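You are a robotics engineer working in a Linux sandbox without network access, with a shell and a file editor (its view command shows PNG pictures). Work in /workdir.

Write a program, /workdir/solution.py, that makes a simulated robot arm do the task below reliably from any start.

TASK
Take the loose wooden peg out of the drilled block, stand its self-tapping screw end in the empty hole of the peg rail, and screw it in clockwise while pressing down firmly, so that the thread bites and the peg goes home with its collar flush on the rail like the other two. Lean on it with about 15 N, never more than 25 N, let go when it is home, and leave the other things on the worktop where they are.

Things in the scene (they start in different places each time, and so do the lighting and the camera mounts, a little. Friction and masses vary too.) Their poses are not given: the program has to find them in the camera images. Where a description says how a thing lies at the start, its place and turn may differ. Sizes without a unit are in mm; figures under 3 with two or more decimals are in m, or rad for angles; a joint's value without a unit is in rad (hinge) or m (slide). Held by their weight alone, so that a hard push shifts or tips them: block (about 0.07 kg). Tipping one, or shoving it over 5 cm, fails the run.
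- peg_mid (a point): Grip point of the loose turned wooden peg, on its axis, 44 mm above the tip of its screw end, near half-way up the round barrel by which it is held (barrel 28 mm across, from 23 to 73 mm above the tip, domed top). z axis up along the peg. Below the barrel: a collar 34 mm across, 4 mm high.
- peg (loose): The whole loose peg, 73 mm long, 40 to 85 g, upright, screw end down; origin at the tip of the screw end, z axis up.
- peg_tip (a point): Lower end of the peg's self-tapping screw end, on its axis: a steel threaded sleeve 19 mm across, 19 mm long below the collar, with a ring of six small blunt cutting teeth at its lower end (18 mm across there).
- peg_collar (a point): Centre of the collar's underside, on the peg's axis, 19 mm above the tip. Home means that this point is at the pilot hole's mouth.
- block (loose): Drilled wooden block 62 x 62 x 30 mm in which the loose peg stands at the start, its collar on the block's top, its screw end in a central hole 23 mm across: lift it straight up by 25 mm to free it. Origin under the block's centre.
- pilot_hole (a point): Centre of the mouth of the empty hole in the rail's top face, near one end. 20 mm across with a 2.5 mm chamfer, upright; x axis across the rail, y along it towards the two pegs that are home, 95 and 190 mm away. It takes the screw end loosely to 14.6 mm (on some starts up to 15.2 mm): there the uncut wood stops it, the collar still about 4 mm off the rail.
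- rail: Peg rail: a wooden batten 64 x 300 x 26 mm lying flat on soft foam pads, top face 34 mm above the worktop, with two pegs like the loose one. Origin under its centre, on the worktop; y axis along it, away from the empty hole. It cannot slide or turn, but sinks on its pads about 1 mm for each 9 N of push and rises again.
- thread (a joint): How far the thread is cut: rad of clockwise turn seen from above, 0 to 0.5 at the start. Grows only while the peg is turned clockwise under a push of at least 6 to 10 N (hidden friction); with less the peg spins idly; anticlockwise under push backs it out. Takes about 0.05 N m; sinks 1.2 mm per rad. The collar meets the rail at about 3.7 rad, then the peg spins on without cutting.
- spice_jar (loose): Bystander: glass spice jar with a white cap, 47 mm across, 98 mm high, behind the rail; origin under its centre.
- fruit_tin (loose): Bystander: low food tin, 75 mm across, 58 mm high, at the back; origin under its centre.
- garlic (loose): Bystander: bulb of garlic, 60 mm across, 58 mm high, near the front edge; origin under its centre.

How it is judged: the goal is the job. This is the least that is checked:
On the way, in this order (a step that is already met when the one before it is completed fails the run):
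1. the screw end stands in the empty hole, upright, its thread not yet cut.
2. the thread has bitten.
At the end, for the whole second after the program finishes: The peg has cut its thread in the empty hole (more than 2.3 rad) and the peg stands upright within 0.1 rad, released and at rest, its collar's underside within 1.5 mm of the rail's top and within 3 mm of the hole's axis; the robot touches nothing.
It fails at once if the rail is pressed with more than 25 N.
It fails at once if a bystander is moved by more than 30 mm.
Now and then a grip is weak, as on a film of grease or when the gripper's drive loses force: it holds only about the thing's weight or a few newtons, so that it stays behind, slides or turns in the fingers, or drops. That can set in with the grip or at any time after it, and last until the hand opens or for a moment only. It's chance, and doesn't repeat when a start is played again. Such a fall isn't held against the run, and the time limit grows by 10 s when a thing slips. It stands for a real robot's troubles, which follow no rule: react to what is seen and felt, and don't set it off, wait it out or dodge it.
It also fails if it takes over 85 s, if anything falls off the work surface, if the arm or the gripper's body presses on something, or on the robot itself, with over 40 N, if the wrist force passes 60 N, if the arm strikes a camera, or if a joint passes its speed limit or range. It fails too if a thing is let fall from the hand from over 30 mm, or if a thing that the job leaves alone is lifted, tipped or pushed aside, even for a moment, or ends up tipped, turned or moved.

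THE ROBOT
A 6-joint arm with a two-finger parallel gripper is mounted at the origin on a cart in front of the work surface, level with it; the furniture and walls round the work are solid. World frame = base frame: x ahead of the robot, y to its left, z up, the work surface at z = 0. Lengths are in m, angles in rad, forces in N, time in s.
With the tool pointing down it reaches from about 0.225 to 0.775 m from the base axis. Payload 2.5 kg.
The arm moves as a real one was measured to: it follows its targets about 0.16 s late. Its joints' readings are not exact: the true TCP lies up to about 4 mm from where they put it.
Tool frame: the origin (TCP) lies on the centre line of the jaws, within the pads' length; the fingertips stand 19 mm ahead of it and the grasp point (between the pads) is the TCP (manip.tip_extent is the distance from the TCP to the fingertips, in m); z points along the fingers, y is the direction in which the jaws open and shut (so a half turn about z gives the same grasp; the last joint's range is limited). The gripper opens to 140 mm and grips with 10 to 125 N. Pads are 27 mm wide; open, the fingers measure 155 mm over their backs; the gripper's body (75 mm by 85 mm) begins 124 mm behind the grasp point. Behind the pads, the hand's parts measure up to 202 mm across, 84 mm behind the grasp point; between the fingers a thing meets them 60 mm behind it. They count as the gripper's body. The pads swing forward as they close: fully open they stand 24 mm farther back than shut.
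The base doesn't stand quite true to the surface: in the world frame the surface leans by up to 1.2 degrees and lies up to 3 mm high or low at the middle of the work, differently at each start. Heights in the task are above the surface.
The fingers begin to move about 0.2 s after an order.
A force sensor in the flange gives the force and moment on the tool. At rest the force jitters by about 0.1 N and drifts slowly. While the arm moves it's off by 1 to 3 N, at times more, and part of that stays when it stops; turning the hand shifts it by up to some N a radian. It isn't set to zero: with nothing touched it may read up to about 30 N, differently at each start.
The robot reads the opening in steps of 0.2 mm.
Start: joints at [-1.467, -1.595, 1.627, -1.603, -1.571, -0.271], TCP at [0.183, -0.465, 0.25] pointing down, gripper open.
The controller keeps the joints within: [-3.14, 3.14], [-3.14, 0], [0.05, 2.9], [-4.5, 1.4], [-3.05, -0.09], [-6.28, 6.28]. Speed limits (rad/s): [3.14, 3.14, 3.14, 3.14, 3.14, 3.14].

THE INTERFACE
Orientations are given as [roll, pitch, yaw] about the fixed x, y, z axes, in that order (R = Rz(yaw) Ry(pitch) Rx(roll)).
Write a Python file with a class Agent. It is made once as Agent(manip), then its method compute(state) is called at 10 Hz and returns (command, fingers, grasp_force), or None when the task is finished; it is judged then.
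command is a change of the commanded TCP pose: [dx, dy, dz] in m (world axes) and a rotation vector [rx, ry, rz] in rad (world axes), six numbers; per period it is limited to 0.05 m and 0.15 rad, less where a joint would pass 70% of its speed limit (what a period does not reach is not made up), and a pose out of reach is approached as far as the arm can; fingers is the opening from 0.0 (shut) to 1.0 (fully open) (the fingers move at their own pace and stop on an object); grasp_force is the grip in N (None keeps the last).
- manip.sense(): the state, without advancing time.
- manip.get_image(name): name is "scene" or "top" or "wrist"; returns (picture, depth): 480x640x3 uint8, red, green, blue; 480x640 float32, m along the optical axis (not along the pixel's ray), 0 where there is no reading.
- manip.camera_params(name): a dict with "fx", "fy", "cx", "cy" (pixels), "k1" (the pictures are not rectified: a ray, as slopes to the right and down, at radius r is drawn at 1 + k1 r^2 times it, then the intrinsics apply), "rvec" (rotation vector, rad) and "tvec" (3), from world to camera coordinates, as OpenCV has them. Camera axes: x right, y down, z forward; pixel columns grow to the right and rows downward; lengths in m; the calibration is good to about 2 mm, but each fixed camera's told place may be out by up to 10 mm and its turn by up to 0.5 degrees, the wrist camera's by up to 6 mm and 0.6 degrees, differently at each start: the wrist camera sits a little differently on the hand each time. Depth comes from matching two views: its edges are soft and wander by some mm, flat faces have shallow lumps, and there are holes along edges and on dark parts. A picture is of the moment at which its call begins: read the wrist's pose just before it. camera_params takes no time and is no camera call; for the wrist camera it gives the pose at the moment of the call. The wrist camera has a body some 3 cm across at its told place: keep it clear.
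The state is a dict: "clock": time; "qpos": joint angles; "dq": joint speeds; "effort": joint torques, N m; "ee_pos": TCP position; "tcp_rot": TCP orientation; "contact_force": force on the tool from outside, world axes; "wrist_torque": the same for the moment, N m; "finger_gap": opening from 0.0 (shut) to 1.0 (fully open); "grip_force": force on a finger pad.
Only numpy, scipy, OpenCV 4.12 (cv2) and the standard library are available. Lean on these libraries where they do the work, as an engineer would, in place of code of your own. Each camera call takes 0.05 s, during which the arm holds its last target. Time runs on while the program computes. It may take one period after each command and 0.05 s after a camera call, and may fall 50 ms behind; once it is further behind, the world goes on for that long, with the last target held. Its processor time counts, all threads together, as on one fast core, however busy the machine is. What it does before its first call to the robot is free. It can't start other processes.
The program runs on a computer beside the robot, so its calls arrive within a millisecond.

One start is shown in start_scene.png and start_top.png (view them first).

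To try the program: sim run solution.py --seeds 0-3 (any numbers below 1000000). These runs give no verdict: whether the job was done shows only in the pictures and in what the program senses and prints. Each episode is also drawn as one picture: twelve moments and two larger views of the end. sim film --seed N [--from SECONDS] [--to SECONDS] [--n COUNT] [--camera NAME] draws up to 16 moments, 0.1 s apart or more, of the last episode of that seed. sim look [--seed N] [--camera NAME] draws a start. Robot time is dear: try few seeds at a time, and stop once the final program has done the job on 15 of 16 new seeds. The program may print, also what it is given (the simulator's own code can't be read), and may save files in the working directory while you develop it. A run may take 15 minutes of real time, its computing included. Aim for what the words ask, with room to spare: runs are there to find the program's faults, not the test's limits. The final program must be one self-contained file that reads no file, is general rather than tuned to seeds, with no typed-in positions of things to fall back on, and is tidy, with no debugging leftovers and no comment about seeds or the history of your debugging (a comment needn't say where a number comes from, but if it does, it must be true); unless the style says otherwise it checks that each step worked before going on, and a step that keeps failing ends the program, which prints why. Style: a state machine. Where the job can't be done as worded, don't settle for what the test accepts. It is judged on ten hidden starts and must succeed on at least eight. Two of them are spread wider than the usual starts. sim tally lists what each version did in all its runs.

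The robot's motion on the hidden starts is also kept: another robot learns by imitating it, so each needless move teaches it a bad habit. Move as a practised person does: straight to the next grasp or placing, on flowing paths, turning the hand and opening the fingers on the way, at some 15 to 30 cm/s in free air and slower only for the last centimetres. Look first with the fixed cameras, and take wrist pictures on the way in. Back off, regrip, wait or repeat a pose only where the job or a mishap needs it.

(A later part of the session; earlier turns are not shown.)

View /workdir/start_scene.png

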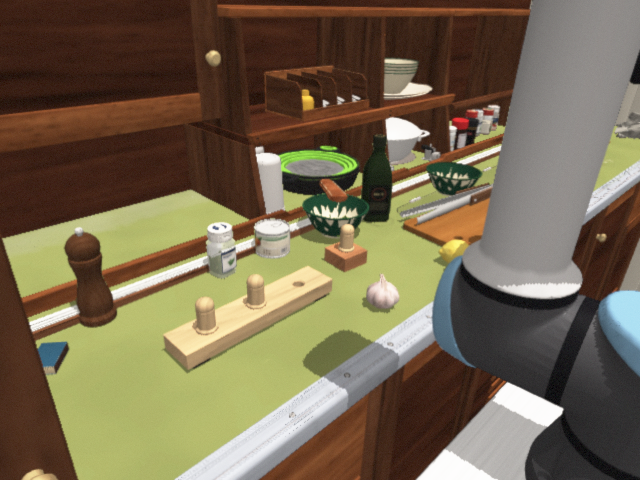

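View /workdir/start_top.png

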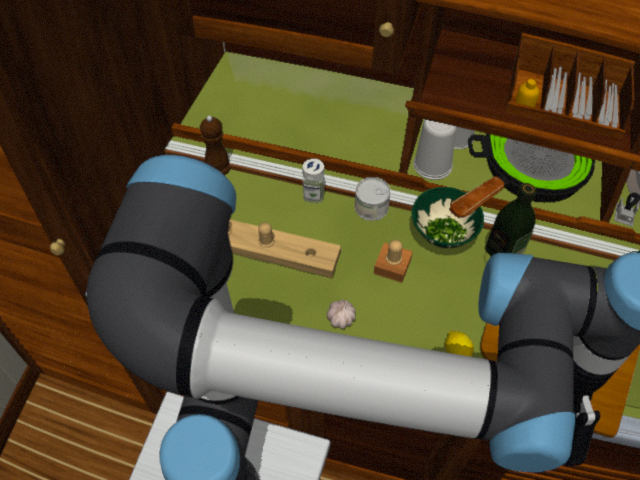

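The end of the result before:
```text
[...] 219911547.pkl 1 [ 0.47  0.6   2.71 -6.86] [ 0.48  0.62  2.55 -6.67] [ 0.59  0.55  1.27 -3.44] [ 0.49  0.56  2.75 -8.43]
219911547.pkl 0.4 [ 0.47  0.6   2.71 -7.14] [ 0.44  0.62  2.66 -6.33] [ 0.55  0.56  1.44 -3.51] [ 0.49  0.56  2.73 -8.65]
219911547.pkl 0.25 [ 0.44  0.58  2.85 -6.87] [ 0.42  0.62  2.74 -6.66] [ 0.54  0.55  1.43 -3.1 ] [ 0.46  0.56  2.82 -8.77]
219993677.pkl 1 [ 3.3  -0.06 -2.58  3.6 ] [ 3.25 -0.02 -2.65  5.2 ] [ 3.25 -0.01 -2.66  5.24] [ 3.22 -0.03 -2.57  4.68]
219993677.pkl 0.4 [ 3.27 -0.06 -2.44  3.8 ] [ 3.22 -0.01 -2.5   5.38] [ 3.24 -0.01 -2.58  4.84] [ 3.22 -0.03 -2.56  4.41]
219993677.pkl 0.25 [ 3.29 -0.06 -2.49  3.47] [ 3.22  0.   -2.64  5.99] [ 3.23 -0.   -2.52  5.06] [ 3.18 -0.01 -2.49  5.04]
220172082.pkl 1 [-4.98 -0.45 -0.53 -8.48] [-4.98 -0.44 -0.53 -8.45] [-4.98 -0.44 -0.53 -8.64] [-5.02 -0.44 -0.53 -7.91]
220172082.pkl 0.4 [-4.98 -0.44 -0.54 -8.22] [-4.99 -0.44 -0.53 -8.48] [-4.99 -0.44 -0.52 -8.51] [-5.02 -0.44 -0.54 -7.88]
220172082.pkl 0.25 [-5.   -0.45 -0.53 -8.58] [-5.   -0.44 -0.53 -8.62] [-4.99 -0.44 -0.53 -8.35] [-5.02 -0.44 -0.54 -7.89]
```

```bash
cd /workdir && cat -n solution.py | sed -n 1,560p
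```

```bash
cd /workdir && cat -n solution.py | sed -n '561,$p'
```

```text
     1	"""Take the loose peg out of its block and screw it home in the peg rail.
     2	
     3	The fixed cameras give a first layout, and wrist pictures taken on the way refine
     4	it. The states run SURVEY, REACH, GRIP, CARRY, INSERT, SCREW, RELEASE; REGRIP,
     5	SEARCH and SHIFT deal with a peg that has slipped or dropped.
     6	
     7	All geometry is in the work frame: the world frame levelled on the measured
     8	worktop, which is z = 0. A hand pose is (x, y, z, yaw, pitch, roll), the angles
     9	counted from the hand pointing straight down. Units are m, rad, N and s.
    10	"""
    11	from collections import Counter, deque, namedtuple
    12	from enum import Enum, auto
    13	
    14	import cv2
    15	import numpy as np
    16	from scipy import ndimage
    17	from scipy.interpolate import BSpline
    18	from scipy.optimize import least_squares
    19	from scipy.spatial import KDTree
    20	from scipy.spatial.transform import Rotation
    21	
    22	# The parts.
    23	PEG_LENGTH = 0.073
    24	BARREL, SLEEVE = 0.028, 0.019   # diameters
    25	PEG_ABOVE_SEAT = 0.054      # from the peg's top to its collar's underside
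    26	PEG_OUTLINE = np.array([    # (distance from the top, radius)
    27	    (0, 0), (0.8, 5.5), (3, 10.5), (6, 12.8), (10, 14), (50, 14), (50, 17), (54, 17),
    28	    (54, 9.5), (73, 9.5), (73, 0)]) / 1000
    29	DOME_CURVE = 0.018          # radius of curvature of the peg's top
    30	BLOCK_TOP = 0.030
    31	RAIL_TOP = 0.034
    32	PEG_SPACING = 0.095
    33	BORE_RADIUS = 0.010
    34	CHAMFER = 0.0025
    35	PITCH = 0.0012              # sink per rad of cut
    36	
    37	# The robot.
    38	PERIOD = 0.1
    39	MAX_STEP, MAX_TURN = 0.045, 0.145
    40	LAG = np.array([0.19, 0.44, 0.90])  # shares of the last three steps not yet made
    41	LAST_JOINT_LIMIT = 5.7      # short of the real one, as the targets run ahead of the joint
    42	WRIST_BEHIND_TCP = 0.36
    43	STROKE = 0.140
    44	PAD_HALF_WIDTH = 0.0135
    45	CAMERA_ON_HAND = np.array([0.067, 0.012, -0.204])
    46	FINGER_LINK = 0.100         # the pads swing on links of this length
    47	PRESS_STIFFNESS = 4500.0    # arm, peg and rail in series
    48	SAG = 7.5e-5                # how far a newton of push bends the arm away from its base
    49	FARTHEST = 1.5              # depth readings beyond this are of no interest
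    50	
    51	# How the job is done.
    52	OPENING = 0.060
    53	GRIP_FORCE = 70.0
    54	GRIP_BELOW_TOP = 0.028      # leaves the fingertips just above the collar
    55	FREE_SPEED = 0.27
    56	ENTRY_SPEED = 0.014
    57	ENTRY_HEIGHT = 0.003
    58	BUMP = 14.0                 # a jump in force that stops a free move
    59	SIDEWAYS_GIVE = 5e-5        # m per N in each period
    60	PUSH = 15.0
    61	FIRM_PUSH = 17.5            # the push may rise to this when the thread cuts slowly
    62	CUTTING_PUSH = 11.0         # the least push under which the hand turns
    63	TURN_RATE, TURN_ACCELERATION = 1.3, 4.0
    64	SEATING_TURN = 2.2          # the hole's floor is springy: cutting goes on after the collar lands
    65	IN_HOLE_GAP = 0.007         # collar to rail with the screw end down the hole, at most
    66	LANDED_GAP = 0.0004         # the same with the collar pressed on the rail
    67	HOME_GAP = 0.00125          # the same when home and let go
    68	MAX_TRIES = 8
    69	
    70	UP = np.array([0.0, 0.0, 1.0])
    71	
    72	# A peg's pose: its top, and the direction from there to its screw end.
    73	Peg = namedtuple("Peg", "top axis")
    74	# A grasp: the hand's pose, the opening to come in with, and the width that is gripped.
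    75	Grasp = namedtuple("Grasp", "pose opening width")
    76	
    77	
    78	# ---------------------------------------------------------------- geometry
    79	
    80	def norm(v):
    81	    return np.linalg.norm(v, axis=-1)
    82	
    83	
    84	def limited(v, size):
    85	    return v * min(1.0, size / max(norm(v), 1e-12))
    86	
    87	
    88	def hand_rotation(pose):
    89	    return Rotation.from_euler("xyz", pose[..., :2:-1] + [np.pi, 0.0, 0.0])
    90	
    91	
    92	def make_pose(position, yaw, pitch=0.0):
    93	    return np.r_[position, yaw, pitch, 0.0]
    94	
    95	
    96	def heading(vector):
    97	    return np.arctan2(vector[1], vector[0])
    98	
    99	
   100	def towards(angle):
   101	    return np.array([np.cos(angle), np.sin(angle), 0.0])
   102	
   103	
   104	def nearest_turn(angle, reference):
   105	    return reference + (angle - reference + np.pi) % (2 * np.pi) - np.pi
   106	
   107	
   108	def handy_yaw(angle, present):
   109	    """The same yaw, by whole turns near the present one and well within the wrist's range."""
   110	    return nearest_turn(angle, np.clip(present, -1.5, 1.5))
   111	
   112	
   113	def tip_of(peg):
   114	    return peg.top + PEG_LENGTH * peg.axis
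   115	
   116	
   117	def raised(pose, height):
   118	    return pose + make_pose(height * UP, 0.0)
   119	
   120	
   121	class Frame:
   122	    """A rigid frame, given in its parent frame."""
   123	
   124	    def __init__(self, rot, origin):
   125	        self.rot, self.origin = rot, origin
   126	
   127	    def to_parent(self, points):
   128	        return points @ self.rot.T + self.origin
   129	
   130	    def to_local(self, points):
   131	        return (points - self.origin) @ self.rot
   132	
   133	    def times(self, other):
   134	        return Frame(self.rot @ other.rot, self.to_parent(other.origin))
   135	
   136	    def inverse(self):
   137	        return Frame(self.rot.T, -self.origin @ self.rot)
   138	
   139	
   140	def is_upright(peg):
   141	    return peg.axis[2] < -0.99
   142	
   143	
   144	def is_in_line(held):
   145	    """Whether a held peg points along the fingers."""
   146	    return held.axis[2] > 0.999
   147	
   148	
   149	def off_peg(points, peg):
   150	    """The distance of points from the peg's centre line."""
   151	    along = np.clip((points - peg.top) @ peg.axis, 0.008, PEG_LENGTH - 0.008)
   152	    return norm(points - peg.top - along[:, None] * peg.axis)
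   153	
   154	
   155	def hand_frame(pose):
   156	    return Frame(hand_rotation(pose).as_matrix(), pose[:3])
   157	
   158	
   159	def moved(peg, frame):
   160	    """A peg given in a frame, as seen from that frame's parent."""
   161	    return Peg(frame.to_parent(peg.top), frame.rot @ peg.axis)
   162	
   163	
   164	def fit_plane(points, tolerances):
   165	    """Coefficients (a, b, c) of the dominant near-level plane z = ax + by + c."""
   166	    design = np.c_[points[:, :2], np.ones(len(points))]
   167	    plane = np.array([0.0, 0.0, np.median(points[:, 2])])
   168	    for tolerance in tolerances:
   169	        near = np.abs(design @ plane - points[:, 2]) < tolerance
   170	        plane = np.linalg.lstsq(design[near], points[near, 2], rcond=None)[0]
   171	    return plane
   172	
   173	
   174	def around(points, centre, inner, outer):
   175	    """The points in an upright ring about a centre."""
   176	    radius = norm(points[:, :2] - centre[:2])
   177	    return points[(radius >= inner) & (radius < outer)]
   178	
   179	
   180	def clusters(points, cell, min_points):
   181	    """Groups of points that hang together when seen from above."""
   182	    if len(points) == 0:
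   183	        return []
   184	    index = tuple(((points[:, :2] - points[:, :2].min(0)) / cell).astype(int).T)
   185	    count = np.zeros([i.max() + 1 for i in index], int)
   186	    np.add.at(count, index, 1)
   187	    labels = ndimage.label(count >= 2, np.ones((3, 3)))[0][index]
   188	    sizes = np.bincount(labels)
   189	    return [points[labels == i] for i in range(1, len(sizes)) if sizes[i] >= min_points]
   190	
   191	
   192	# -------------------------------------------------------------- perception
   193	
   194	class View:
   195	    """A picture with its depth, its lens and the camera's frame."""
   196	
   197	    def __init__(self, manip, name):
   198	        lens = manip.camera_params(name)
   199	        self.colour, self.depth = manip.get_image(name)
   200	        self.focal = np.array([lens["fx"], lens["fy"]])
   201	        self.centre = np.array([lens["cx"], lens["cy"]])
   202	        self.k1 = lens["k1"]
   203	        self.camera = Frame(Rotation.from_rotvec(lens["rvec"]).as_matrix(),
   204	                            np.asarray(lens["tvec"])).inverse()
   205	
   206	    def project(self, points, camera=None):
   207	        local = (camera or self.camera).to_local(points)
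   208	        slope = local[..., :2] / local[..., 2:]
   209	        bulge = 1 + self.k1 * np.sum(slope ** 2, axis=-1, keepdims=True)
   210	        return slope * bulge * self.focal + self.centre
   211	
   212	    def lift(self, pixels, depth):
   213	        matrix = np.c_[np.r_[np.diag(self.focal), [[0, 0]]], np.r_[self.centre, 1]]
   214	        slope = cv2.undistortPoints(pixels.astype(np.float32)[:, None], matrix,
   215	                                    np.array([self.k1, 0, 0, 0]))[:, 0]
   216	        return self.camera.to_parent(np.c_[slope * depth[:, None], depth])
   217	
   218	    def unsmeared_depth(self):
   219	        """The depth without the false points that trail from the edges of near things."""
   220	        window = np.ones((9, 9), np.uint8)
   221	        nearest = cv2.erode(np.where(self.depth > 0, self.depth, FARTHEST), window)
   222	        return np.where(cv2.dilate(self.depth, window) - nearest > 0.08, 0, self.depth)
   223	
   224	    def cloud(self, centre=None, radius=None, stride=1, unsmeared=False):
   225	        """Measured points: all of them, or those drawn near a given ball."""
   226	        low, high = np.zeros(2, int), np.array(self.depth.shape[::-1])
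   227	        if centre is not None:
   228	            reach = 1.2 * radius * self.focal / max(self.camera.to_local(centre)[2], 0.05)
   229	            low, high = (np.clip(self.project(centre) + side * reach, 0, high).astype(int)
   230	                         for side in (-1, 1))
   231	        depth = self.unsmeared_depth() if unsmeared else self.depth
   232	        depth = depth[low[1]:high[1]:stride, low[0]:high[0]:stride]
   233	        rows, cols = np.nonzero((depth > 0) & (depth < FARTHEST))
   234	        if len(rows) == 0:
   235	            return np.zeros((0, 3))
   236	        return self.lift(low + stride * np.c_[cols, rows], depth[rows, cols])
   237	
   238	    def grey(self):
   239	        return cv2.cvtColor(self.colour, cv2.COLOR_RGB2GRAY).astype(np.float32)
   240	
   241	
   242	def work_area(points):
   243	    """The points within the arm's reach ahead, at about worktop height."""
   244	    points = around(points, np.zeros(2), 0.25, 0.80)
   245	    return points[(points[:, 0] > 0.2) & (np.abs(points[:, 2] - 0.09) < 0.13)]
   246	
   247	
   248	def worktop_plane(points):
   249	    return fit_plane(points[np.abs(points[:, 2]) < 0.025][::10],
   250	                     (0.012, 0.008, 0.005, 0.003, 0.003))
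   251	
   252	
   253	def frame_on(plane):
   254	    tilt = Rotation.align_vectors([[-plane[0], -plane[1], 1.0]], [UP])[0]
   255	    return Frame(tilt.as_matrix(), plane[2] * UP)
   256	
   257	
   258	def level_share(points, centre, inner, outer, height):
   259	    """The share of the points in a ring that lie at a given height."""
   260	    ring = around(points, centre, inner, outer)
   261	    return np.mean(np.abs(ring[:, 2] - height) < 0.008) if len(ring) >= 10 else 0.0
   262	
   263	
   264	def standing_pegs(points, camera):
   265	    """Places of slim posts as high as a peg, in a fixed camera's points."""
   266	    places = []
   267	    for group in clusters(points[points[:, 2] > 0.062], 0.004, 25):
   268	        place = np.median(group[:, :2], axis=0)
   269	        slim = np.percentile(norm(group[:, :2] - place), 80) < 0.017
   270	        if slim and 0.072 < np.percentile(group[:, 2], 97) < 0.098:
   271	            # Only the near side is seen: the axis lies a little behind it.
   272	            places.append(place + limited(place - camera[:2], 0.006))
   273	    return places
   274	
   275	
   276	def locate_hole(points, pegs):
   277	    """The empty hole: on the rail, next in line after two pegs that are home."""
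   278	    best, best_share = None, 0.5
   279	    for near in pegs:
   280	        for far in pegs:
   281	            if abs(norm(near - far) - PEG_SPACING) > 0.012:
   282	                continue
   283	            hole = near + limited(2 * (near - far), PEG_SPACING)
   284	            share = min(level_share(points, place, 0.0, 0.02, RAIL_TOP)
   285	                        for place in ((near + far) / 2, (near + hole) / 2, hole))
   286	            if share > best_share:
   287	                best, best_share = np.r_[hole, RAIL_TOP], share
   288	    return best
   289	
   290	
   291	def locate_loose_peg(points, pegs):
   292	    """The top of the peg that stands on a small block with bare worktop round it."""
   293	    best, best_share = None, 0.25
   294	    for place in pegs:
   295	        ring = around(points, place, 0.050, 0.070)
   296	        share = level_share(points, place, 0.018, 0.032, BLOCK_TOP) * (
   297	            np.mean(ring[:, 2] < 0.012) if len(ring) else 0.0)
   298	        on_rail = any(abs(norm(other - place) - PEG_SPACING) < 0.012
   299	                      and level_share(points, (other + place) / 2, 0.0, 0.02, RAIL_TOP) > 0.6
   300	                      for other in pegs)
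   301	        if share > best_share and not on_rail:
   302	            best, best_share = np.r_[place, BLOCK_TOP + PEG_ABOVE_SEAT], share
   303	    return best
   304	
   305	
   306	def fit_dome(points):
   307	    """The summit of the peg's domed top, if it is the highest of these points."""
   308	    if len(points) < 100:
   309	        return None
   310	    level = np.sort(points[:, 2])[-50]
   311	    top = np.r_[np.median(points[points[:, 2] > level - 0.004, :2], axis=0), level]
   312	    for _ in range(3):
   313	        cap = around(points, top, 0.0, 0.0105) - top
   314	        cap = cap[np.abs(cap[:, 2] + 0.001) < 0.005]
   315	        if len(cap) < 150:
   316	            return None
   317	        design = np.c_[cap[:, :2] / DOME_CURVE, np.ones(len(cap))]
   318	        flattened = cap[:, 2] + norm(cap[:, :2]) ** 2 / (2 * DOME_CURVE)
   319	        step = np.linalg.lstsq(design, flattened, rcond=None)[0]
   320	        top = top + step
   321	    good = norm(step) < 0.001 and np.std(design @ step - flattened) < 0.0015
   322	    return top if good else None
   323	
   324	
   325	def find_standing_peg(view, guess, reach):
   326	    """The top of an upright peg near a guess, from a wrist picture."""
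   327	    points = around(view.cloud(guess, reach + 0.015), guess, 0.0, reach + 0.015)
   328	    in_hand_frame = view.hand.to_local(points)
   329	    fingers = ((in_hand_frame[:, 2] < 0.028) & (np.abs(in_hand_frame[:, 0]) < 0.025)
   330	               & (np.abs(in_hand_frame[:, 1]) > view.gap / 2 - 0.006))
   331	    return fit_dome(points[~fingers & (np.abs(points[:, 2] - guess[2]) < 0.022)])
   332	
   333	
   334	def find_held_top(view):
   335	    """The top of the peg between the pads, in the hand's frame."""
   336	    flip = np.array([1.0, -1.0, -1.0])
   337	    points = view.hand.to_local(view.cloud(view.hand.origin, 0.035)) * flip
   338	    between = np.all(np.abs(points - [0, 0, 0.012]) < [0.022, 0.009, 0.032], axis=1)
   339	    top = fit_dome(points[between])
   340	    return None if top is None else top * flip
   341	
   342	
   343	def outline_distances(cell, half):
   344	    """Signed distance to the peg's surface on a grid of (radius, distance from the top)."""
   345	    section = np.r_[PEG_OUTLINE, PEG_OUTLINE[::-1] * [1, -1]]
   346	    solid = np.zeros((2 * half, 2 * half), np.uint8)
   347	    cv2.fillPoly(solid, [np.round(section / cell + half).astype(np.int32)], 1)
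   348	    return cell * (ndimage.distance_transform_edt(1 - solid)
   349	                   - ndimage.distance_transform_edt(solid))
   350	
   351	
   352	OUTLINE_CELL, OUTLINE_HALF = 0.00025, 480
   353	OUTLINE_DISTANCES = outline_distances(OUTLINE_CELL, OUTLINE_HALF)
   354	
   355	
   356	def fit_peg(points, guesses):
   357	    """The peg, at any slant, that explains most of the points, from several starts."""
   358	    if len(points) < 150:
   359	        return None
   360	    points = points[::len(points) // 600 + 1]
   361	
   362	    def unpack(x):
   363	        axis = x[3:] / norm(x[3:])
   364	        return Peg(x[:3] - axis * PEG_LENGTH / 2, axis)
   365	
   366	    def distances(x):
   367	        peg = unpack(x)
   368	        along = (points - peg.top) @ peg.axis
   369	        radius = norm(points - peg.top - along[:, None] * peg.axis)
   370	        index = np.array([radius, along]) / OUTLINE_CELL + OUTLINE_HALF
   371	        return ndimage.map_coordinates(OUTLINE_DISTANCES, index, order=1, mode="nearest")
   372	
   373	    best, best_count = None, 50
   374	    for guess in guesses:
   375	        x = np.r_[guess.top + guess.axis * PEG_LENGTH / 2, 0.03 * guess.axis]
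   376	        for softness in (0.004, 0.001):
   377	            x = least_squares(distances, x, loss="arctan", f_scale=softness, x_scale=0.005,
   378	                              max_nfev=15).x
   379	        misfit = np.abs(distances(x))
   380	        count = np.sum(misfit < 0.001)
   381	        # A thing of another shape leaves many points close to the outline but not on it.
   382	        if count > max(best_count, 0.55 * np.sum(misfit < 0.005)):
   383	            best, best_count = unpack(x), count
   384	    return best
   385	
   386	
   387	def find_slanted_held_peg(view, guess):
   388	    """The peg that lies at a slant between the pads, in the hand's frame."""
   389	    points = view.hand.to_local(view.cloud(view.hand.origin, 0.07))
   390	    peg = fit_peg(points[np.all(np.abs(points) < [0.065, 0.011, 0.065], axis=1)], [guess])
   391	    return peg if peg is not None and abs(peg.axis[1]) < 0.1 else None
   392	
   393	
   394	def find_stray_peg(view, guess):
   395	    """A peg that lies, leans or stands near a guess, from a wrist picture.
   396	
   397	    Returns the peg or None, the worktop's height there and the points of other things.
   398	    """
   399	    points = around(view.cloud(guess, 0.12, stride=2, unsmeared=True), guess, 0.0, 0.12)
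   400	    points = points[(view.hand.to_local(points)[:, 2] > 0.04) & (points[:, 2] > -0.02)]
   401	    if len(points) < 1000:
   402	        return None, None, None
   403	    floor = np.median(points[points[:, 2] < np.percentile(points[:, 2], 20) + 0.004, 2])
   404	    points = points[points[:, 2] > floor + 0.008]
   405	    near = around(points, guess, 0.0, 0.03)
   406	    if len(near) < 50:
   407	        return None, None, None
   408	    summit = np.percentile(near[:, 2], 90)
   409	    crest = min(summit, guess[2] + 0.015)
   410	    middle = np.r_[near[near[:, 2] > crest - 0.01, :2].mean(axis=0), crest - 0.014]
   411	    starts = [Peg(middle - 0.03 * axis, axis) for axis in map(towards, np.arange(8) * np.pi / 4)]
   412	    starts.append(Peg(np.r_[middle[:2], summit], -UP))
   413	    peg = fit_peg(around(points[points[:, 2] > crest - 0.02], middle, 0.0, 0.055), starts)
   414	    if peg is None:
   415	        return None, None, None
   416	    if peg.axis[2] < -0.97:
   417	        peg = Peg(peg.top, -UP)
   418	    return peg, floor, points[off_peg(points, peg) > 0.020]
   419	
   420	
   421	def find_newcomer(before, after, hand):
   422	    """The middle of the largest low thing that a fixed camera did not see before."""
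   423	    rows, cols = np.nonzero((after.depth > 0) & (before.depth - after.depth > 0.012))
   424	    if len(rows) == 0:
   425	        return None
   426	    points = after.lift(np.c_[cols, rows], after.depth[rows, cols])
   427	    low = np.zeros(after.depth.shape, np.uint8)
   428	    low[rows, cols] = (points[:, 2] > 0.008) & (points[:, 2] < min(0.11, hand[2] - 0.035))
   429	    solid = cv2.morphologyEx(low, cv2.MORPH_OPEN, np.ones((5, 5)))[rows, cols] > 0
   430	    groups = clusters(work_area(points[solid]), 0.006, 50)
   431	    return np.median(max(groups, key=len), axis=0) if groups else None
   432	
   433	
   434	def collar_gap(view, top):
   435	    """How far the collar of the peg with this top is off the rail."""
   436	    seat = top - PEG_ABOVE_SEAT * UP
   437	    points = around(view.cloud(seat, 0.055), top, 0.021, 0.055) - seat
   438	    points = points[np.abs(points[:, 2] + 0.008) < 0.014]
   439	    return -fit_plane(points, (0.003, 0.002, 0.0015))[2] if len(points) > 500 else None
   440	
   441	
   442	def find_hole(view, guess):
   443	    """The centre of the hole's mouth, as a pit in depth, which motion does not blur."""
   444	    points = around(view.cloud(guess, 0.05, stride=2), guess, 0.0, 0.05)
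   445	    points = points[np.abs(points[:, 2] - guess[2]) < 0.012]
   446	    if len(points) < 400:
   447	        return None
   448	    plane = fit_plane(points, (0.004, 0.002, 0.0015))
   449	
   450	    def grid(half, cell):
   451	        ticks = np.arange(-half, half + 1) * cell
   452	        return np.stack(np.meshgrid(ticks, ticks, indexing="ij"), axis=-1)
   453	
   454	    def on_rail(xy):
   455	        return np.concatenate([xy, (xy @ plane[:2] + plane[2])[..., None]], axis=-1)
   456	
   457	    def seen_beyond(places):
   458	        """How much farther than these places the camera sees; NaN without a reading."""
   459	        pixels = view.project(places).astype(np.float32)
   460	        depth = cv2.remap(view.depth, pixels, None, cv2.INTER_NEAREST)
   461	        return np.where(depth > 0, depth, np.nan) - view.camera.to_local(places)[..., 2]
   462	
   463	    def share(mask, region):
   464	        return cv2.filter2D(mask.astype(np.float32), -1, region / region.sum(),
   465	                            borderType=cv2.BORDER_CONSTANT)
   466	
   467	    places = on_rail(guess[:2] + grid(50, 0.001))
   468	    sunk, radius = seen_beyond(places), norm(grid(20, 0.001))
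   469	    pit = share(sunk > 0.003, radius < BORE_RADIUS)
   470	    rim = share(np.abs(sunk) < 0.003, (radius > BORE_RADIUS + CHAMFER) & (radius < 0.018))
   471	    best = np.unravel_index(np.argmax(pit + rim), pit.shape)
   472	    if pit[best] < 0.8 or rim[best] < 0.85:
   473	        return None
   474	    # The middle of the opening at the foot of the chamfer.
   475	    places = on_rail(places[best][:2] + grid(32, 0.0005)) - CHAMFER * UP
   476	    hole = on_rail(places[seen_beyond(places) > 0.0][:, :2].mean(axis=0))
   477	    # The rail is level: a slope in the picture is the camera's own tilt, undone about the hand.
   478	    return hole - np.r_[plane[:2], 0.0] * (view.hand.origin - hole)[2]
   479	
   480	
   481	def find_fingertip(grey, guess, side):
   482	    """Column of a dark fingertip's inner edge and row of its end.
   483	
   484	    side is +1 for the finger on the right of the picture, -1 for the left one.
   485	    """
   486	    half = 36
   487	    u, v = np.round(guess).astype(int)
   488	    patch = grey[v - half:v + half + 1, u - half:u + half + 1][:, ::side]
   489	    dim = np.minimum(patch, np.percentile(patch, 3) + 35)
   490	
   491	    def box(rows, cols):
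   492	        kernel = np.zeros((25, 25), np.float32)
   493	        kernel[12 + rows[0]:12 + rows[1], 12 + cols[0]:12 + cols[1]] = 1
   494	        return cv2.filter2D(dim, -1, kernel / kernel.sum())
   495	
   496	    score = (np.minimum(box((-4, 0), (0, 9)), box((0, 12), (-4, 0)))
   497	             - box((0, 12), (0, 9)))[12:-12, 12:-12]
   498	    if score.max() < 12:
   499	        return None
   500	    row, col = np.add(np.unravel_index(np.argmax(score), score.shape), 12)
   501	
   502	    def edge(profile):
   503	        drop = np.maximum(-np.diff(profile), 0) ** 2
   504	        return np.average(np.arange(len(drop)), weights=drop + 1e-9) - 3.5
   505	
   506	    du = col - half + edge(patch[row + 3:row + 12, col - 4:col + 4].mean(axis=0))
   507	    dv = row - half + edge(patch[row - 4:row + 4, col + 3:col + 8].mean(axis=1))
   508	    return np.array([u + side * du, v + dv])
   509	
   510	
   511	def corrected_mount(mount, error):
   512	    """The wrist camera's frame on the hand, shifted and rolled by a 4-vector."""
   513	    roll = Rotation.from_rotvec(error[3] * UP).as_matrix()
   514	    return Frame(mount.rot @ roll, mount.origin + error[:3])
   515	
   516	
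   517	def mount_error(view, mount, tip_extent):
   518	    """How the wrist camera really sits, from where it sees the open fingertips."""
   519	    swing = FINGER_LINK - np.sqrt(FINGER_LINK ** 2 - (view.gap / 2 - 0.005) ** 2)
   520	    corners = np.array([[PAD_HALF_WIDTH, side * view.gap / 2, tip_extent - swing]
   521	                        for side in (-1, 1)])
   522	    edges = corners - [0.004, 0.0, 0.0]
   523	    grey = view.grey()
   524	    seen = [find_fingertip(grey, guess, side)
   525	            for guess, side in zip(view.project(corners, mount), (-1, 1))]
   526	    if any(tip is None for tip in seen):
   527	        return None
   528	
   529	    def misfit(error):
   530	        camera = corrected_mount(mount, error)
   531	        drawn = np.c_[view.project(edges, camera)[:, 0], view.project(corners, camera)[:, 1]]
   532	        return (drawn - seen).ravel()
   533	
   534	    error = least_squares(misfit, np.zeros(4), method="lm").x
   535	    return error if norm(error[:3]) < 0.013 and abs(error[3]) < 0.025 else None
   536	
   537	
   538	# ------------------------------------------------------------------ motion
   539	
   540	def has_room(pose, opening, obstacles):
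   541	    """Whether the arm can reach this pose from above and keep clear of these points."""
   542	    wrist = hand_frame(pose).to_parent(-WRIST_BEHIND_TCP * UP)
   543	    if not 0.28 < norm(wrist[:2]) < 0.78:
   544	        return False
   545	    obstacles = around(obstacles, (pose[:3] + wrist) / 2, 0.0, 0.35)
   546	    for height in (0.0, 0.015, 0.030, 0.045):
   547	        points = hand_frame(raised(pose, height)).to_local(obstacles)
   548	        x, y, back = np.abs(points[:, 0]), np.abs(points[:, 1]), -points[:, 2]
   549	        pads = (back > -0.021) & (back < 0.04) & (x < 0.015) & (y < opening / 2 + 0.010)
   550	        links = (back >= 0.04) & (back < 0.12) & (x < 0.022) & (y < opening / 2 + 0.045)
   551	        body = (back >= 0.12) & (back < 0.25) & (np.hypot(x, y) < 0.065)
   552	        camera = norm(points - CAMERA_ON_HAND) < 0.040
   553	        forearm = (back >= 0.25) & (back < 0.46) & (np.hypot(x, y) < 0.10)
   554	        if np.sum(pads | links | body | camera | forearm) >= 10:
   555	            return False
   556	    return True
   557	
   558	
   559	def grasps_of_lying_peg(peg, present_yaw):
   560	    """Best first: leaning over the peg's top so as to stand it up, then from straight above."""
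```

```text
   561	    slant = np.arccos(-peg.axis[2])
   562	    yaw = handy_yaw(heading(peg.axis), present_yaw)
   563	    for share, below_top in ((0.5, 0.024), (0.4, 0.026), (0.0, 0.030), (0.0, 0.035), (0.0, 0.020)):
   564	        place = peg.top + below_top * peg.axis + 0.011 * UP     # the pads stay off the worktop
   565	        yield Grasp(make_pose(place, yaw, -share * slant), BARREL + 0.012, BARREL)
   566	    if abs(peg.axis[2]) < 0.15:     # with no room beside the barrel: by the sleeve, or end to end
   567	        place = peg.top + 0.069 * peg.axis + 0.007 * UP
   568	        yield Grasp(make_pose(place, yaw), SLEEVE + 0.012, SLEEVE)
   569	        place = peg.top + PEG_LENGTH / 2 * peg.axis + 0.005 * UP
   570	        yield Grasp(make_pose(place, handy_yaw(yaw + np.pi / 2, present_yaw)),
   571	                    PEG_LENGTH + 0.014, PEG_LENGTH)
   572	
   573	
   574	def height_between(start, end, obstacles):
   575	    """The height of what stands along the line between two places, these left out."""
   576	    way = (end - start)[:2]
   577	    length = max(norm(way), 1e-6)
   578	    offsets = obstacles[:, :2] - start[:2]
   579	    along, across = offsets @ way / length, offsets @ [-way[1], way[0]] / length
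   580	    heights = obstacles[(np.abs(across) < 0.04) & (along > 0.045) & (along < length), 2]
   581	    heights = np.sort(heights[heights < 0.12])
   582	    return heights[-10] if len(heights) >= 10 else 0.0
   583	
   584	
   585	class Glide:
   586	    """A smooth, timed path of hand poses whose end can be moved on the way."""
   587	
   588	    SPEED_UP, SLOW_DOWN, CORNERING = 0.6, 0.35, 0.7     # m/s^2
   589	    TURN_ARM = 0.19     # the length of path that a radian of turn counts for
   590	
   591	    def __init__(self, controls, end_speed=0.0):
   592	        knots = np.r_[0, 0, np.linspace(0, 1, len(controls) - 1), 1, 1]
   593	        self.path = BSpline(knots, np.array(controls), 2)(np.linspace(0, 1, 200))
   594	        steps = np.diff(self.path, axis=0)
   595	        wrist = self.path[:, :3] + hand_rotation(self.path).apply(-WRIST_BEHIND_TCP * UP)
   596	        length = 1e-9 + np.max([norm(steps[:, :3]), norm(np.diff(wrist, axis=0)),
   597	                                self.TURN_ARM * norm(steps[:, 3:])], axis=0)
   598	        bend = norm(np.diff(steps[:, :3] / length[:, None], axis=0)) / length[1:]
   599	        cruise = np.minimum(FREE_SPEED, np.sqrt(self.CORNERING / (bend + 1e-9)))
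   600	        pace = np.r_[0, cruise, end_speed]
   601	        for i, stretch in enumerate(length):
   602	            pace[i + 1] = min(pace[i + 1], np.sqrt(pace[i] ** 2 + 2 * self.SPEED_UP * stretch))
   603	        for i, stretch in reversed(list(enumerate(length))):
   604	            pace[i] = min(pace[i], np.sqrt(pace[i + 1] ** 2 + 2 * self.SLOW_DOWN * stretch))
   605	        self.times = np.r_[0, np.cumsum(2 * length / (pace[1:] + pace[:-1]))]
   606	        self.time = 0.0
   607	        self.shift = np.zeros(6)
   608	        self.wanted_shift = np.zeros(6)
   609	
   610	    @classmethod
   611	    def straight(cls, start, end):
   612	        return cls([start, (start + end) / 2, end])
   613	
   614	    def aim(self, pose):
   615	        self.wanted_shift = pose - self.path[-1]
   616	
   617	    @property
   618	    def time_left(self):
   619	        return self.times[-1] - self.time
   620	
   621	    def ends_within(self, time):
   622	        return self.time_left <= time and norm(self.wanted_shift - self.shift) < 1e-4
   623	
   624	    def step(self):
   625	        """The pose for the next period."""
   626	        share = 1.0 if self.time_left <= 3 * PERIOD else 0.45
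   627	        self.shift += limited(share * (self.wanted_shift - self.shift), 0.008)
   628	        self.time += PERIOD
   629	        return self.shift + [np.interp(self.time, self.times, axis) for axis in self.path.T]
   630	
   631	
   632	class Arm:
   633	    """The hand's commanded and measured state, in the work frame."""
   634	
   635	    def __init__(self, state):
   636	        self.state = state
   637	        self.sent = self.hand_in_world
   638	        self.opening = self.gap
   639	        self.forces = deque(maxlen=6)
   640	        self.force_zero = np.zeros(3)
   641	        self.sag = 0.0
   642	        self.set_work_frame(Frame(np.eye(3), np.zeros(3)))
   643	
   644	    def set_work_frame(self, work):
   645	        self.work = work
   646	        sent = work.inverse().times(self.sent)
   647	        roll, pitch, yaw = Rotation.from_matrix(sent.rot).as_euler("xyz")
   648	        self.target = np.r_[sent.origin, yaw, pitch, nearest_turn(roll - np.pi, 0.0)]
   649	        self.heights = deque([self.target[2]] * 4, maxlen=4)
   650	
   651	    def update(self, state):
   652	        self.state = state
   653	        self.forces.append(state["contact_force"] @ self.work.rot)
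   654	
   655	    @property
   656	    def hand_in_world(self):
   657	        return Frame(Rotation.from_euler("xyz", self.state["tcp_rot"]).as_matrix(),
   658	                     np.array(self.state["ee_pos"]))
   659	
   660	    @property
   661	    def hand(self):
   662	        return self.work.inverse().times(self.hand_in_world)
   663	
   664	    @property
   665	    def gap(self):
   666	        return self.state["finger_gap"] * STROKE
   667	
   668	    @property
   669	    def grip_is_firm(self):
   670	        return self.state["grip_force"] > 0.7 * GRIP_FORCE
   671	
   672	    @property
   673	    def turn_left(self):
   674	        """How far the last joint can still turn clockwise."""
   675	        return LAST_JOINT_LIMIT - self.state["qpos"][5]
   676	
   677	    @property
   678	    def force(self):
   679	        return self.forces[-1] - self.force_zero
   680	
   681	    @property
   682	    def bumped(self):
   683	        return norm(self.forces[-1] - np.median(self.forces, axis=0)) > BUMP
   684	
   685	    def zero_force(self):
   686	        self.force_zero = np.mean(self.forces, axis=0)
   687	
   688	    def press(self, least, gain, free=0.0, feed=0.0):
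   689	        """Step towards a push between least and FIRM_PUSH, allowing for the arm's lag.
   690	
   691	        free is the room known to be left below; feed is this period's sink by the thread.
   692	        """
   693	        lacking = np.clip(self.force[2], least, FIRM_PUSH) - self.force[2]
   694	        to_come = -LAG @ np.diff(self.heights) - LAG.sum() * feed
   695	        step = gain * (lacking / PRESS_STIFFNESS + free - to_come)
   696	        self.target = raised(self.target, -np.clip(step, -0.003, ENTRY_SPEED * PERIOD) - feed)
   697	        self.allow_for_sag((self.sag + SAG * np.clip(self.force[2], 0.0, FIRM_PUSH)) / 2)
   698	
   699	    def allow_for_sag(self, sag):
   700	        """Draw the target towards the base, so that the push does not bear on the hole's wall."""
   701	        self.target = self.target + make_pose((self.sag - sag) * towards(heading(self.target)), 0.0)
   702	        self.sag = sag
   703	
   704	    def take_off_push(self):
   705	        self.target = raised(self.target, np.clip(self.force[2], 0.0, FIRM_PUSH) / PRESS_STIFFNESS)
   706	        self.allow_for_sag(0.0)
   707	
   708	    def give_way_sideways(self):
   709	        force = self.force[:2] - limited(self.force[:2], 1.0)
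   710	        self.target = self.target + make_pose(np.r_[SIDEWAYS_GIVE * force, 0.0], 0.0)
   711	
   712	    def back_off(self):
   713	        """Cancel the motion still to come and rise a little."""
   714	        self.target = np.r_[self.hand.origin + 0.005 * UP, self.target[3:]]
   715	        self.sag = 0.0
   716	
   717	    def turn_clockwise(self, angle, held):
   718	        """Turn about the held peg's axis, which the pads centre in one direction only."""
   719	        lever = hand_rotation(self.target).apply([held.top[0], 0.0, 0.0])
   720	        swing = lever - Rotation.from_rotvec(-angle * UP).apply(lever)
   721	        self.target = self.target + make_pose(swing, -angle)
   722	
   723	    def command(self):
   724	        goal = self.work.times(hand_frame(self.target))
   725	        step = limited(goal.origin - self.sent.origin, MAX_STEP)
   726	        turn = limited(Rotation.from_matrix(goal.rot @ self.sent.rot.T).as_rotvec(), MAX_TURN)
   727	        self.sent = Frame(Rotation.from_rotvec(turn).as_matrix() @ self.sent.rot,
   728	                          self.sent.origin + step)
   729	        self.heights.append(self.target[2])
   730	        return np.r_[step, turn], self.opening / STROKE, GRIP_FORCE
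   731	
   732	
   733	# ----------------------------------------------------------- state machine
   734	
   735	class State(Enum):
   736	    SURVEY = auto()
   737	    REACH = auto()
   738	    GRIP = auto()
   739	    CARRY = auto()
   740	    INSERT = auto()
   741	    SCREW = auto()
   742	    RELEASE = auto()
   743	    REGRIP = auto()
   744	    SEARCH = auto()
   745	    SHIFT = auto()
   746	    DONE = auto()
   747	
   748	
   749	class GiveUp(Exception):
   750	    """The job cannot go on; the message says why."""
   751	
   752	
   753	class Agent:
   754	    """Each state is a generator that yields once a period and returns the next state."""
   755	
   756	    def __init__(self, manip):
   757	        self.manip = manip
   758	        self.arm = None
   759	        self.first_views = {}       # what the fixed cameras saw at the start
   760	        self.obstacles = None       # points of all that stands on the worktop but the peg
   761	        self.floor = 0.0            # the worktop's height as the wrist camera sees it
   762	        self.mount_errors = []
   763	        self.hole = None
   764	        self.peg = None             # the peg where it last stood or lay free
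   765	        self.grasp = None
   766	        self.held = None            # the peg in the hand's frame
   767	        self.gap_to_rail = None
   768	        self.push = PUSH
   769	        self.trouble = "nothing"
   770	        self.machine = self.run()
   771	
   772	    def compute(self, state):
   773	        self.arm = self.arm or Arm(state)
   774	        self.arm.update(state)
   775	        try:
   776	            next(self.machine)
   777	        except StopIteration:
   778	            return None
   779	        except GiveUp as reason:
   780	            self.report(f"giving up: {reason}")
   781	            return None
   782	        return self.arm.command()
   783	
   784	    def run(self):
   785	        state, visits = State.SURVEY, Counter()
   786	        while state is not State.DONE:
   787	            visits[state] += 1
   788	            if visits[state] > MAX_TRIES:
   789	                raise GiveUp(f"{state.name} tried {MAX_TRIES} times; last trouble: {self.trouble}")
   790	            self.report(state.name)
   791	            state = yield from getattr(self, state.name.lower())()
   792	
   793	    # Helpers.
   794	
   795	    def report(self, text):
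   796	        print(f"{self.arm.state['clock']:5.1f} s  {text}")
   797	
   798	    def failed(self, trouble, next_state):
   799	        self.trouble = trouble
   800	        self.report(trouble)
   801	        return next_state
   802	
   803	    @staticmethod
   804	    def wait(time):
   805	        for _ in range(round(time / PERIOD)):
   806	            yield
   807	
   808	    def follow(self, glide):
   809	        while not glide.ends_within(0.0):
   810	            self.arm.target = glide.step()
   811	            yield
   812	
   813	    def open_fingers(self, opening):
   814	        """Order the fingers open and wait until they are well clear of the peg."""
   815	        arm = self.arm
   816	        arm.opening = opening
   817	        for _ in range(15):
   818	            yield
   819	            if arm.gap > 0.75 * opening + 0.25 * self.grasp.width - 0.005:
   820	                return
   821	        raise GiveUp("the fingers do not open")
   822	
   823	    def fixed_view(self, name):
   824	        view = View(self.manip, name)
   825	        view.camera = self.first_views[name].camera
   826	        return view
   827	
   828	    def wrist_view(self, calibrate=False):
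   829	        view = View(self.manip, "wrist")
   830	        view.hand, view.gap = self.arm.hand, self.arm.gap
   831	        mount = self.arm.hand_in_world.inverse().times(view.camera)
   832	        error = mount_error(view, mount, self.manip.tip_extent) if calibrate else None
   833	        if error is not None:
   834	            self.mount_errors.append(error)
   835	        if self.mount_errors:
   836	            mount = corrected_mount(mount, np.median(self.mount_errors, axis=0))
   837	        view.camera = view.hand.times(mount)
   838	        return view
   839	
   840	    def see_held_peg(self, view):
   841	        """Update how the peg sits in the hand; False if it is not seen."""
   842	        if is_in_line(self.held):
   843	            top = find_held_top(view)
   844	            if top is None:
   845	                return False
   846	            if abs(top[0] - self.held.top[0]) < 0.004:
   847	                self.held = Peg(top, UP)
   848	                return True
   849	        peg = find_slanted_held_peg(view, self.held)
   850	        self.held = peg or self.held
   851	        return peg is not None
   852	
   853	    def see_gap_to_rail(self):
   854	        """Update how far the held peg's collar is off the rail; False if not seen."""
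   855	        view = self.wrist_view()
   856	        if not self.see_held_peg(view):
   857	            return False
   858	        self.gap_to_rail = collar_gap(view, view.hand.to_parent(self.held.top))
   859	        return self.gap_to_rail is not None
   860	
   861	    @property
   862	    def holds_peg(self):
   863	        return -0.007 < self.arm.gap - self.grasp.width < 0.003
   864	
   865	    def stands_in_hole(self, peg):
   866	        offset = tip_of(peg) - self.hole
   867	        return norm(offset[:2]) < 0.010 and offset[2] < -0.008
   868	
   869	    def choose_grasp(self):
   870	        """How to take hold of the free peg."""
   871	        arm, peg = self.arm, self.peg
   872	        if not is_upright(peg):
   873	            for grasp in grasps_of_lying_peg(peg, arm.target[3]):
   874	                if has_room(grasp.pose, grasp.opening, self.obstacles):
   875	                    return grasp
   876	            raise GiveUp("there is no room for the hand to pick up the dropped peg")
   877	        if self.stands_in_hole(peg):
   878	            yaw = arm.target[3] + max(0.0, self.turn_needed() - arm.turn_left)
   879	        else:   # The camera leads the way to the hole, and the wrist is wound up for screwing.
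   880	            yaw = np.clip(heading(self.hole - peg.top) - 0.7, 0.4, 1.3)
   881	        return Grasp(make_pose(peg.top - GRIP_BELOW_TOP * UP, yaw), OPENING, BARREL)
   882	
   883	    def turn_needed(self):
   884	        """The turn that will see the peg standing in the hole home, with some to spare."""
< truncated lines 325-417 >
...ip is weak", State.REGRIP)
   978	        if self.stands_in_hole(self.peg) and is_upright(self.peg):
   979	            return State.INSERT
   980	        return State.CARRY if self.held.axis[2] > 0.5 else State.SHIFT
   981	
   982	    def carry_path(self, yaw):
   983	        """Straight up, over whatever is in the way, and straight down to the hole."""
   984	        start, entry = self.arm.target, self.entry_pose(yaw)
   985	        lift, arrival = raised(start, 0.06), raised(entry, 0.035)
   986	        slanted = self.held.axis[2] < 0.95
   987	        if slanted:
   988	            lowest = max(start[2], entry[2]) + 0.08
   989	        else:
   990	            lowest = height_between(start, entry, self.obstacles) + 0.03 + tip_of(self.held)[2]
   991	        lift[2], arrival[2] = max(lift[2], lowest), max(arrival[2], lowest)
   992	        controls = [start, raised(start, 0.005), lift, arrival, raised(entry, 0.004), entry]
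   993	        if slanted:
   994	            controls.insert(3, arrival)
   995	        elif norm((entry - start)[:2]) < 0.08:
   996	            # The peg hides the hole from straight above, so come in from behind.
   997	            controls[3:3] = [arrival + make_pose(-0.06 * towards(yaw), 0.0)] * 2
   998	        return Glide(controls, end_speed=ENTRY_SPEED)
   999	
  1000	    def carry(self):
  1001	        """Lift the peg and arch over to the hole, watching the hold and finding the hole."""
  1002	        arm = self.arm
  1003	        start, first_hold, yaw = arm.target, self.held, self.entry_yaw()
  1004	        glide = self.carry_path(yaw)
  1005	        final_ahead = hand_frame(self.entry_pose(yaw)).rot[:, 0]
  1006	        can_put_back = norm(hand_frame(start).to_parent(self.held.top) - self.peg.top) < 0.002
  1007	        came_along = hole_seen = was_weak = False
  1008	        while not glide.ends_within(PERIOD):
  1009	            if not self.holds_peg:
  1010	                return self.failed("the peg has left the fingers", State.SEARCH)
  1011	            if arm.bumped:
  1012	                arm.back_off()
  1013	                yield from self.wait(0.6)
  1014	                return self.failed("the peg met something on its way", State.CARRY)
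  1015	            risen = arm.hand.origin[2] - start[2]
  1016	            can_put_back &= risen < 0.04 and norm((arm.target - start)[:2]) < 0.008
  1017	            tip = arm.hand.to_parent(tip_of(self.held))
  1018	            seek_hole = (not hole_seen and norm((tip - self.hole)[:2]) < 0.1
  1019	                         and (risen > 0.02 or glide.time > 1.0)
  1020	                         and arm.hand.rot[:, 0] @ final_ahead > 0.99)
  1021	            weak = not arm.grip_is_firm
  1022	            if seek_hole or weak or was_weak or (risen > 0.004 and not came_along):
  1023	                view = self.wrist_view()
  1024	                seen = self.see_held_peg(view)
  1025	                if can_put_back and norm(self.held.top - first_hold.top) > 0.003:
  1026	                    yield from self.put_back(start)
  1027	                    return self.failed("the peg slid in the fingers", State.REGRIP)
  1028	                came_along = came_along or (seen and risen > 0.004)
  1029	                hole = find_hole(view, self.hole) if seek_hole else None
  1030	                if hole is not None:
  1031	                    self.hole, hole_seen = hole, True
  1032	            was_weak = weak
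  1033	            if not can_put_back:
  1034	                glide.aim(self.entry_pose(yaw))
  1035	            pose = glide.step()
  1036	            if not hole_seen and glide.time_left < 0.25:
  1037	                return self.failed("the wrist camera does not see the hole", State.CARRY)
  1038	            arm.target = pose
  1039	            yield
  1040	        arm.zero_force()
  1041	        return State.INSERT
  1042	
  1043	    def put_back(self, start):
  1044	        """Stop a lift that has hardly begun, and lower the peg to where it came from."""
  1045	        arm = self.arm
  1046	        arm.target = np.r_[start[:2], arm.target[2], start[3:]]
  1047	        yield from self.wait(0.3)
  1048	        if self.holds_peg and self.see_held_peg(self.wrist_view()):
  1049	            lifted = (hand_frame(arm.target).to_parent(self.held.top) - self.peg.top)[2]
  1050	            if lifted > 0.004:
  1051	                end = raised(arm.target, 0.003 - lifted)
  1052	                yield from self.follow(Glide.straight(arm.target, end))
  1053	                yield from self.wait(0.2)
  1054	        self.held = moved(self.peg, arm.hand.inverse())
  1055	
  1056	    def insert(self):
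  1057	        """Lower the screw end down the hole, giving way sideways, and lean on it."""
  1058	        arm = self.arm
  1059	        blocked = 0.0
  1060	        for _ in range(50):
  1061	            if not self.holds_peg:
  1062	                return self.failed("the peg has left the fingers", State.SEARCH)
  1063	            height = (arm.hand.to_parent(tip_of(self.held)) - self.hole)[2]
  1064	            leaning = arm.force[2] > CUTTING_PUSH
  1065	            blocked = blocked + PERIOD if leaning else 0.0
  1066	            if (leaning and height < -0.012) or blocked > 1.2 or height < -0.040:
  1067	                break
  1068	            if height < 0.0:
  1069	                arm.give_way_sideways()
  1070	            if height > -0.009 and arm.force[2] > 4.0 and is_in_line(self.held):
  1071	                # Caught on the chamfer: a little twist backwards lets it slide to the middle.
  1072	                arm.turn_clockwise(-0.06, self.held)
  1073	            arm.press(PUSH, gain=1.0, free=max(height - 0.001, 0.0))
  1074	            yield
  1075	        seen = self.see_gap_to_rail()
  1076	        if not self.stands_in_hole(moved(self.held, arm.hand)) or (
  1077	                seen and self.gap_to_rail > IN_HOLE_GAP):
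  1078	            arm.back_off()
  1079	            yield from self.wait(0.6)
  1080	            return self.failed("the screw end did not go down the hole", State.CARRY)
  1081	        well_held = abs(self.held.top[0]) < 0.004 and self.held.top[2] < -0.018
  1082	        if not (seen and is_in_line(self.held) and well_held):
  1083	            return self.failed("the peg stands in the hole but is badly held", State.REGRIP)
  1084	        return State.SCREW
  1085	
  1086	    def screw(self):
  1087	        """Turn under load until the collar has landed, and on until the thread is cut."""
  1088	        arm = self.arm
  1089	        to_land = max(self.gap_to_rail, 0.0) / PITCH
  1090	        landed = self.gap_to_rail < LANDED_GAP
  1091	        rate = unloaded = 0.0
  1092	        while to_land > -SEATING_TURN:
  1093	            if not landed and to_land < -0.3:
  1094	                gap_before = self.gap_to_rail
  1095	                if not self.see_gap_to_rail():
  1096	                    return self.failed("the peg is not seen in the fingers", State.REGRIP)
  1097	                landed = self.gap_to_rail < LANDED_GAP
  1098	                if self.gap_to_rail > max(0.75 * gap_before, 0.001):
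  1099	                    return self.failed("the peg does not sink as the hand turns", State.REGRIP)
  1100	                if not landed:
  1101	                    to_land, self.push = self.gap_to_rail / PITCH, FIRM_PUSH
  1102	            loaded = arm.force[2] > CUTTING_PUSH
  1103	            unloaded = 0.0 if loaded else unloaded + PERIOD
  1104	            if unloaded > 2.0 or not self.holds_peg:
  1105	                return self.failed("the grip does not carry the push", State.REGRIP)
  1106	            if arm.turn_left < 0.0:
  1107	                return self.failed("the wrist is at the end of its turn", State.REGRIP)
  1108	            wanted = np.sqrt(2 * TURN_ACCELERATION * (to_land + SEATING_TURN)) if loaded else 0.0
  1109	            rate = min(TURN_RATE, rate + TURN_ACCELERATION * PERIOD,
  1110	                       max(wanted, rate - TURN_ACCELERATION * PERIOD))
  1111	            turn = rate * PERIOD
  1112	            arm.turn_clockwise(turn, self.held)
  1113	            arm.press(self.push, gain=0.4, feed=PITCH * np.clip(to_land, 0.0, turn))
  1114	            to_land -= turn if loaded else 0.0
  1115	            yield
  1116	        return State.RELEASE
  1117	
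  1118	    def let_go(self):
  1119	        """Take off the push and open; returns the wrist's view of the free peg, and its top."""
  1120	        arm = self.arm
  1121	        top = arm.hand.to_parent(self.held.top)
  1122	        if self.stands_in_hole(moved(self.held, arm.hand)):
  1123	            arm.take_off_push()
  1124	        yield from self.open_fingers(OPENING)
  1125	        view = self.wrist_view()
  1126	        return view, find_standing_peg(view, top, 0.01)
  1127	
  1128	    def release(self):
  1129	        """Let go, check that the peg is home, and draw the hand clear."""
  1130	        arm = self.arm
  1131	        view, top = yield from self.let_go()
  1132	        gap = None if top is None else collar_gap(view, top)
  1133	        if gap is None:
  1134	            return self.failed("the peg is not seen after letting go", State.SEARCH)
  1135	        if gap > HOME_GAP:
  1136	            self.peg, self.push = Peg(top, -UP), FIRM_PUSH
  1137	            yield from self.close_in()
  1138	            return self.failed(f"the collar is still {1000 * gap:.1f} mm off the rail", State.GRIP)
  1139	        yield from self.follow(Glide.straight(arm.target, raised(arm.target, 0.07)))
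  1140	        yield from self.wait(0.2)
  1141	        self.report(f"the peg is home, its collar {1000 * gap:.2f} mm off the rail")
  1142	        return State.DONE
  1143	
  1144	    def close_in(self):
  1145	        """Bring the open fingers, already about the standing peg, to a fresh grasp."""
  1146	        self.grasp = self.choose_grasp()
  1147	        yield from self.follow(Glide.straight(self.arm.target, self.grasp.pose))
  1148	
  1149	    def regrip(self):
  1150	        """Let go of the peg where it stands, and take it afresh."""
  1151	        arm = self.arm
  1152	        self.peg = moved(self.held, arm.hand)
  1153	        if not is_upright(self.peg):
  1154	            return State.SEARCH
  1155	        _, top = yield from self.let_go()
  1156	        if top is None:
  1157	            self.peg = Peg(self.peg.top, -UP)
  1158	            yield from self.close_in()
  1159	            top = find_standing_peg(self.wrist_view(), self.peg.top, 0.01)
  1160	        if top is None:
  1161	            return self.failed("the peg is not seen after letting go", State.SEARCH)
  1162	        self.peg = Peg(top, -UP)
  1163	        yield from self.close_in()
  1164	        return State.GRIP
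  1165	
  1166	    def search(self):
  1167	        """Find a lost peg: as something new to a fixed camera, then from above."""
  1168	        arm = self.arm
  1169	        yield from self.open_fingers(self.grasp.opening)
  1170	        lookout = make_pose(np.r_[arm.target[:2], max(arm.target[2], 0.16)], arm.target[3])
  1171	        yield from self.follow(Glide([arm.target, np.r_[lookout[:3], arm.target[3:]], lookout]))
  1172	        arm.opening = OPENING
  1173	        place = None
  1174	        for _ in range(15):     # until it has stopped rolling
  1175	            earlier, place = place, None
  1176	            for name, before in self.first_views.items():
  1177	                if place is None:
  1178	                    place = find_newcomer(before, self.fixed_view(name), arm.hand.origin)
  1179	            if place is None:
  1180	                place = self.peg.top + 0.02 * self.peg.axis
  1181	            if earlier is not None and norm(place - earlier) < 0.004:
  1182	                break
  1183	            yield from self.wait(0.2)
  1184	        lookout[:2] = (place - 0.06 * towards(lookout[3]))[:2]
  1185	        if not has_room(lookout, OPENING, self.obstacles):
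  1186	            raise GiveUp("the dropped peg has come to rest where the hand cannot go")
  1187	        yield from self.follow(Glide.straight(arm.target, lookout))
  1188	        yield from self.wait(0.2)
  1189	        peg, floor, neighbours = find_stray_peg(self.wrist_view(calibrate=True), place)
  1190	        if peg is None:
  1191	            return self.failed("the lost peg is not found", State.SEARCH)
  1192	        self.peg, self.floor = peg, floor
  1193	        self.obstacles = np.r_[around(self.obstacles, place, 0.07, np.inf), neighbours]
  1194	        return State.REACH
  1195	
  1196	    def open_spot(self):
  1197	        """A nearby pose for the lying peg in which a leaning hand has room to take it."""
  1198	        offsets = np.mgrid[-0.24:0.25:0.02, -0.24:0.25:0.02].reshape(2, -1).T
  1199	        spots = self.peg.top[:2] + offsets
  1200	        room = KDTree(self.obstacles[::4, :2]).query(spots, k=3)[0][:, -1]
  1201	        merit = np.minimum(room, 0.08) - 0.1 * norm(offsets)
  1202	        merit[(spots[:, 0] < 0.42) | (norm(spots) > 0.62)] = -np.inf
  1203	        for spot in spots[np.argsort(-merit)[:30]]:
  1204	            axes = [towards(heading(spot) + side) for side in (np.pi / 2, -np.pi / 2)]
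  1205	            for axis in sorted(axes, key=lambda option: -option @ self.peg.axis):
  1206	                peg = Peg(np.r_[spot, self.floor + 0.017] - PEG_LENGTH / 2 * axis, axis)
  1207	                grasp = next(grasps_of_lying_peg(peg, 0.0))
  1208	                if has_room(raised(grasp.pose, -0.012), grasp.opening + 0.03, self.obstacles):
  1209	                    return peg
  1210	        raise GiveUp("there is no open spot on the worktop for the dropped peg")
  1211	
  1212	    def shift(self):
  1213	        """Lay a peg that could only be taken from straight above on open worktop."""
  1214	        arm, laid = self.arm, self.open_spot()
  1215	        start = arm.target
  1216	        yaw = start[3] + heading(laid.axis) - heading(self.peg.axis)
  1217	        end = make_pose(np.zeros(3), handy_yaw(yaw, start[3]))
  1218	        hanging = moved(self.held, hand_frame(end))
  1219	        underside = hanging.top[2] + np.min(
  1220	            PEG_OUTLINE @ [hanging.axis[2], -norm(hanging.axis[:2])])
  1221	        end[:2] = (laid.top - hanging.top)[:2]
  1222	        end[2] = max(self.floor + 0.002 - underside, self.floor + 0.024)
  1223	        glide = Glide([start, start, raised(start, 0.14), raised(end, 0.14), end, end])
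  1224	        while not glide.ends_within(0.0):
  1225	            if not self.holds_peg:
  1226	                return self.failed("the peg has left the fingers", State.SEARCH)
  1227	            if arm.bumped:
  1228	                arm.back_off()
  1229	                break
  1230	            arm.target = glide.step()
  1231	            yield
  1232	        yield from self.wait(0.2)
  1233	        self.peg = laid
  1234	        return State.SEARCH
```

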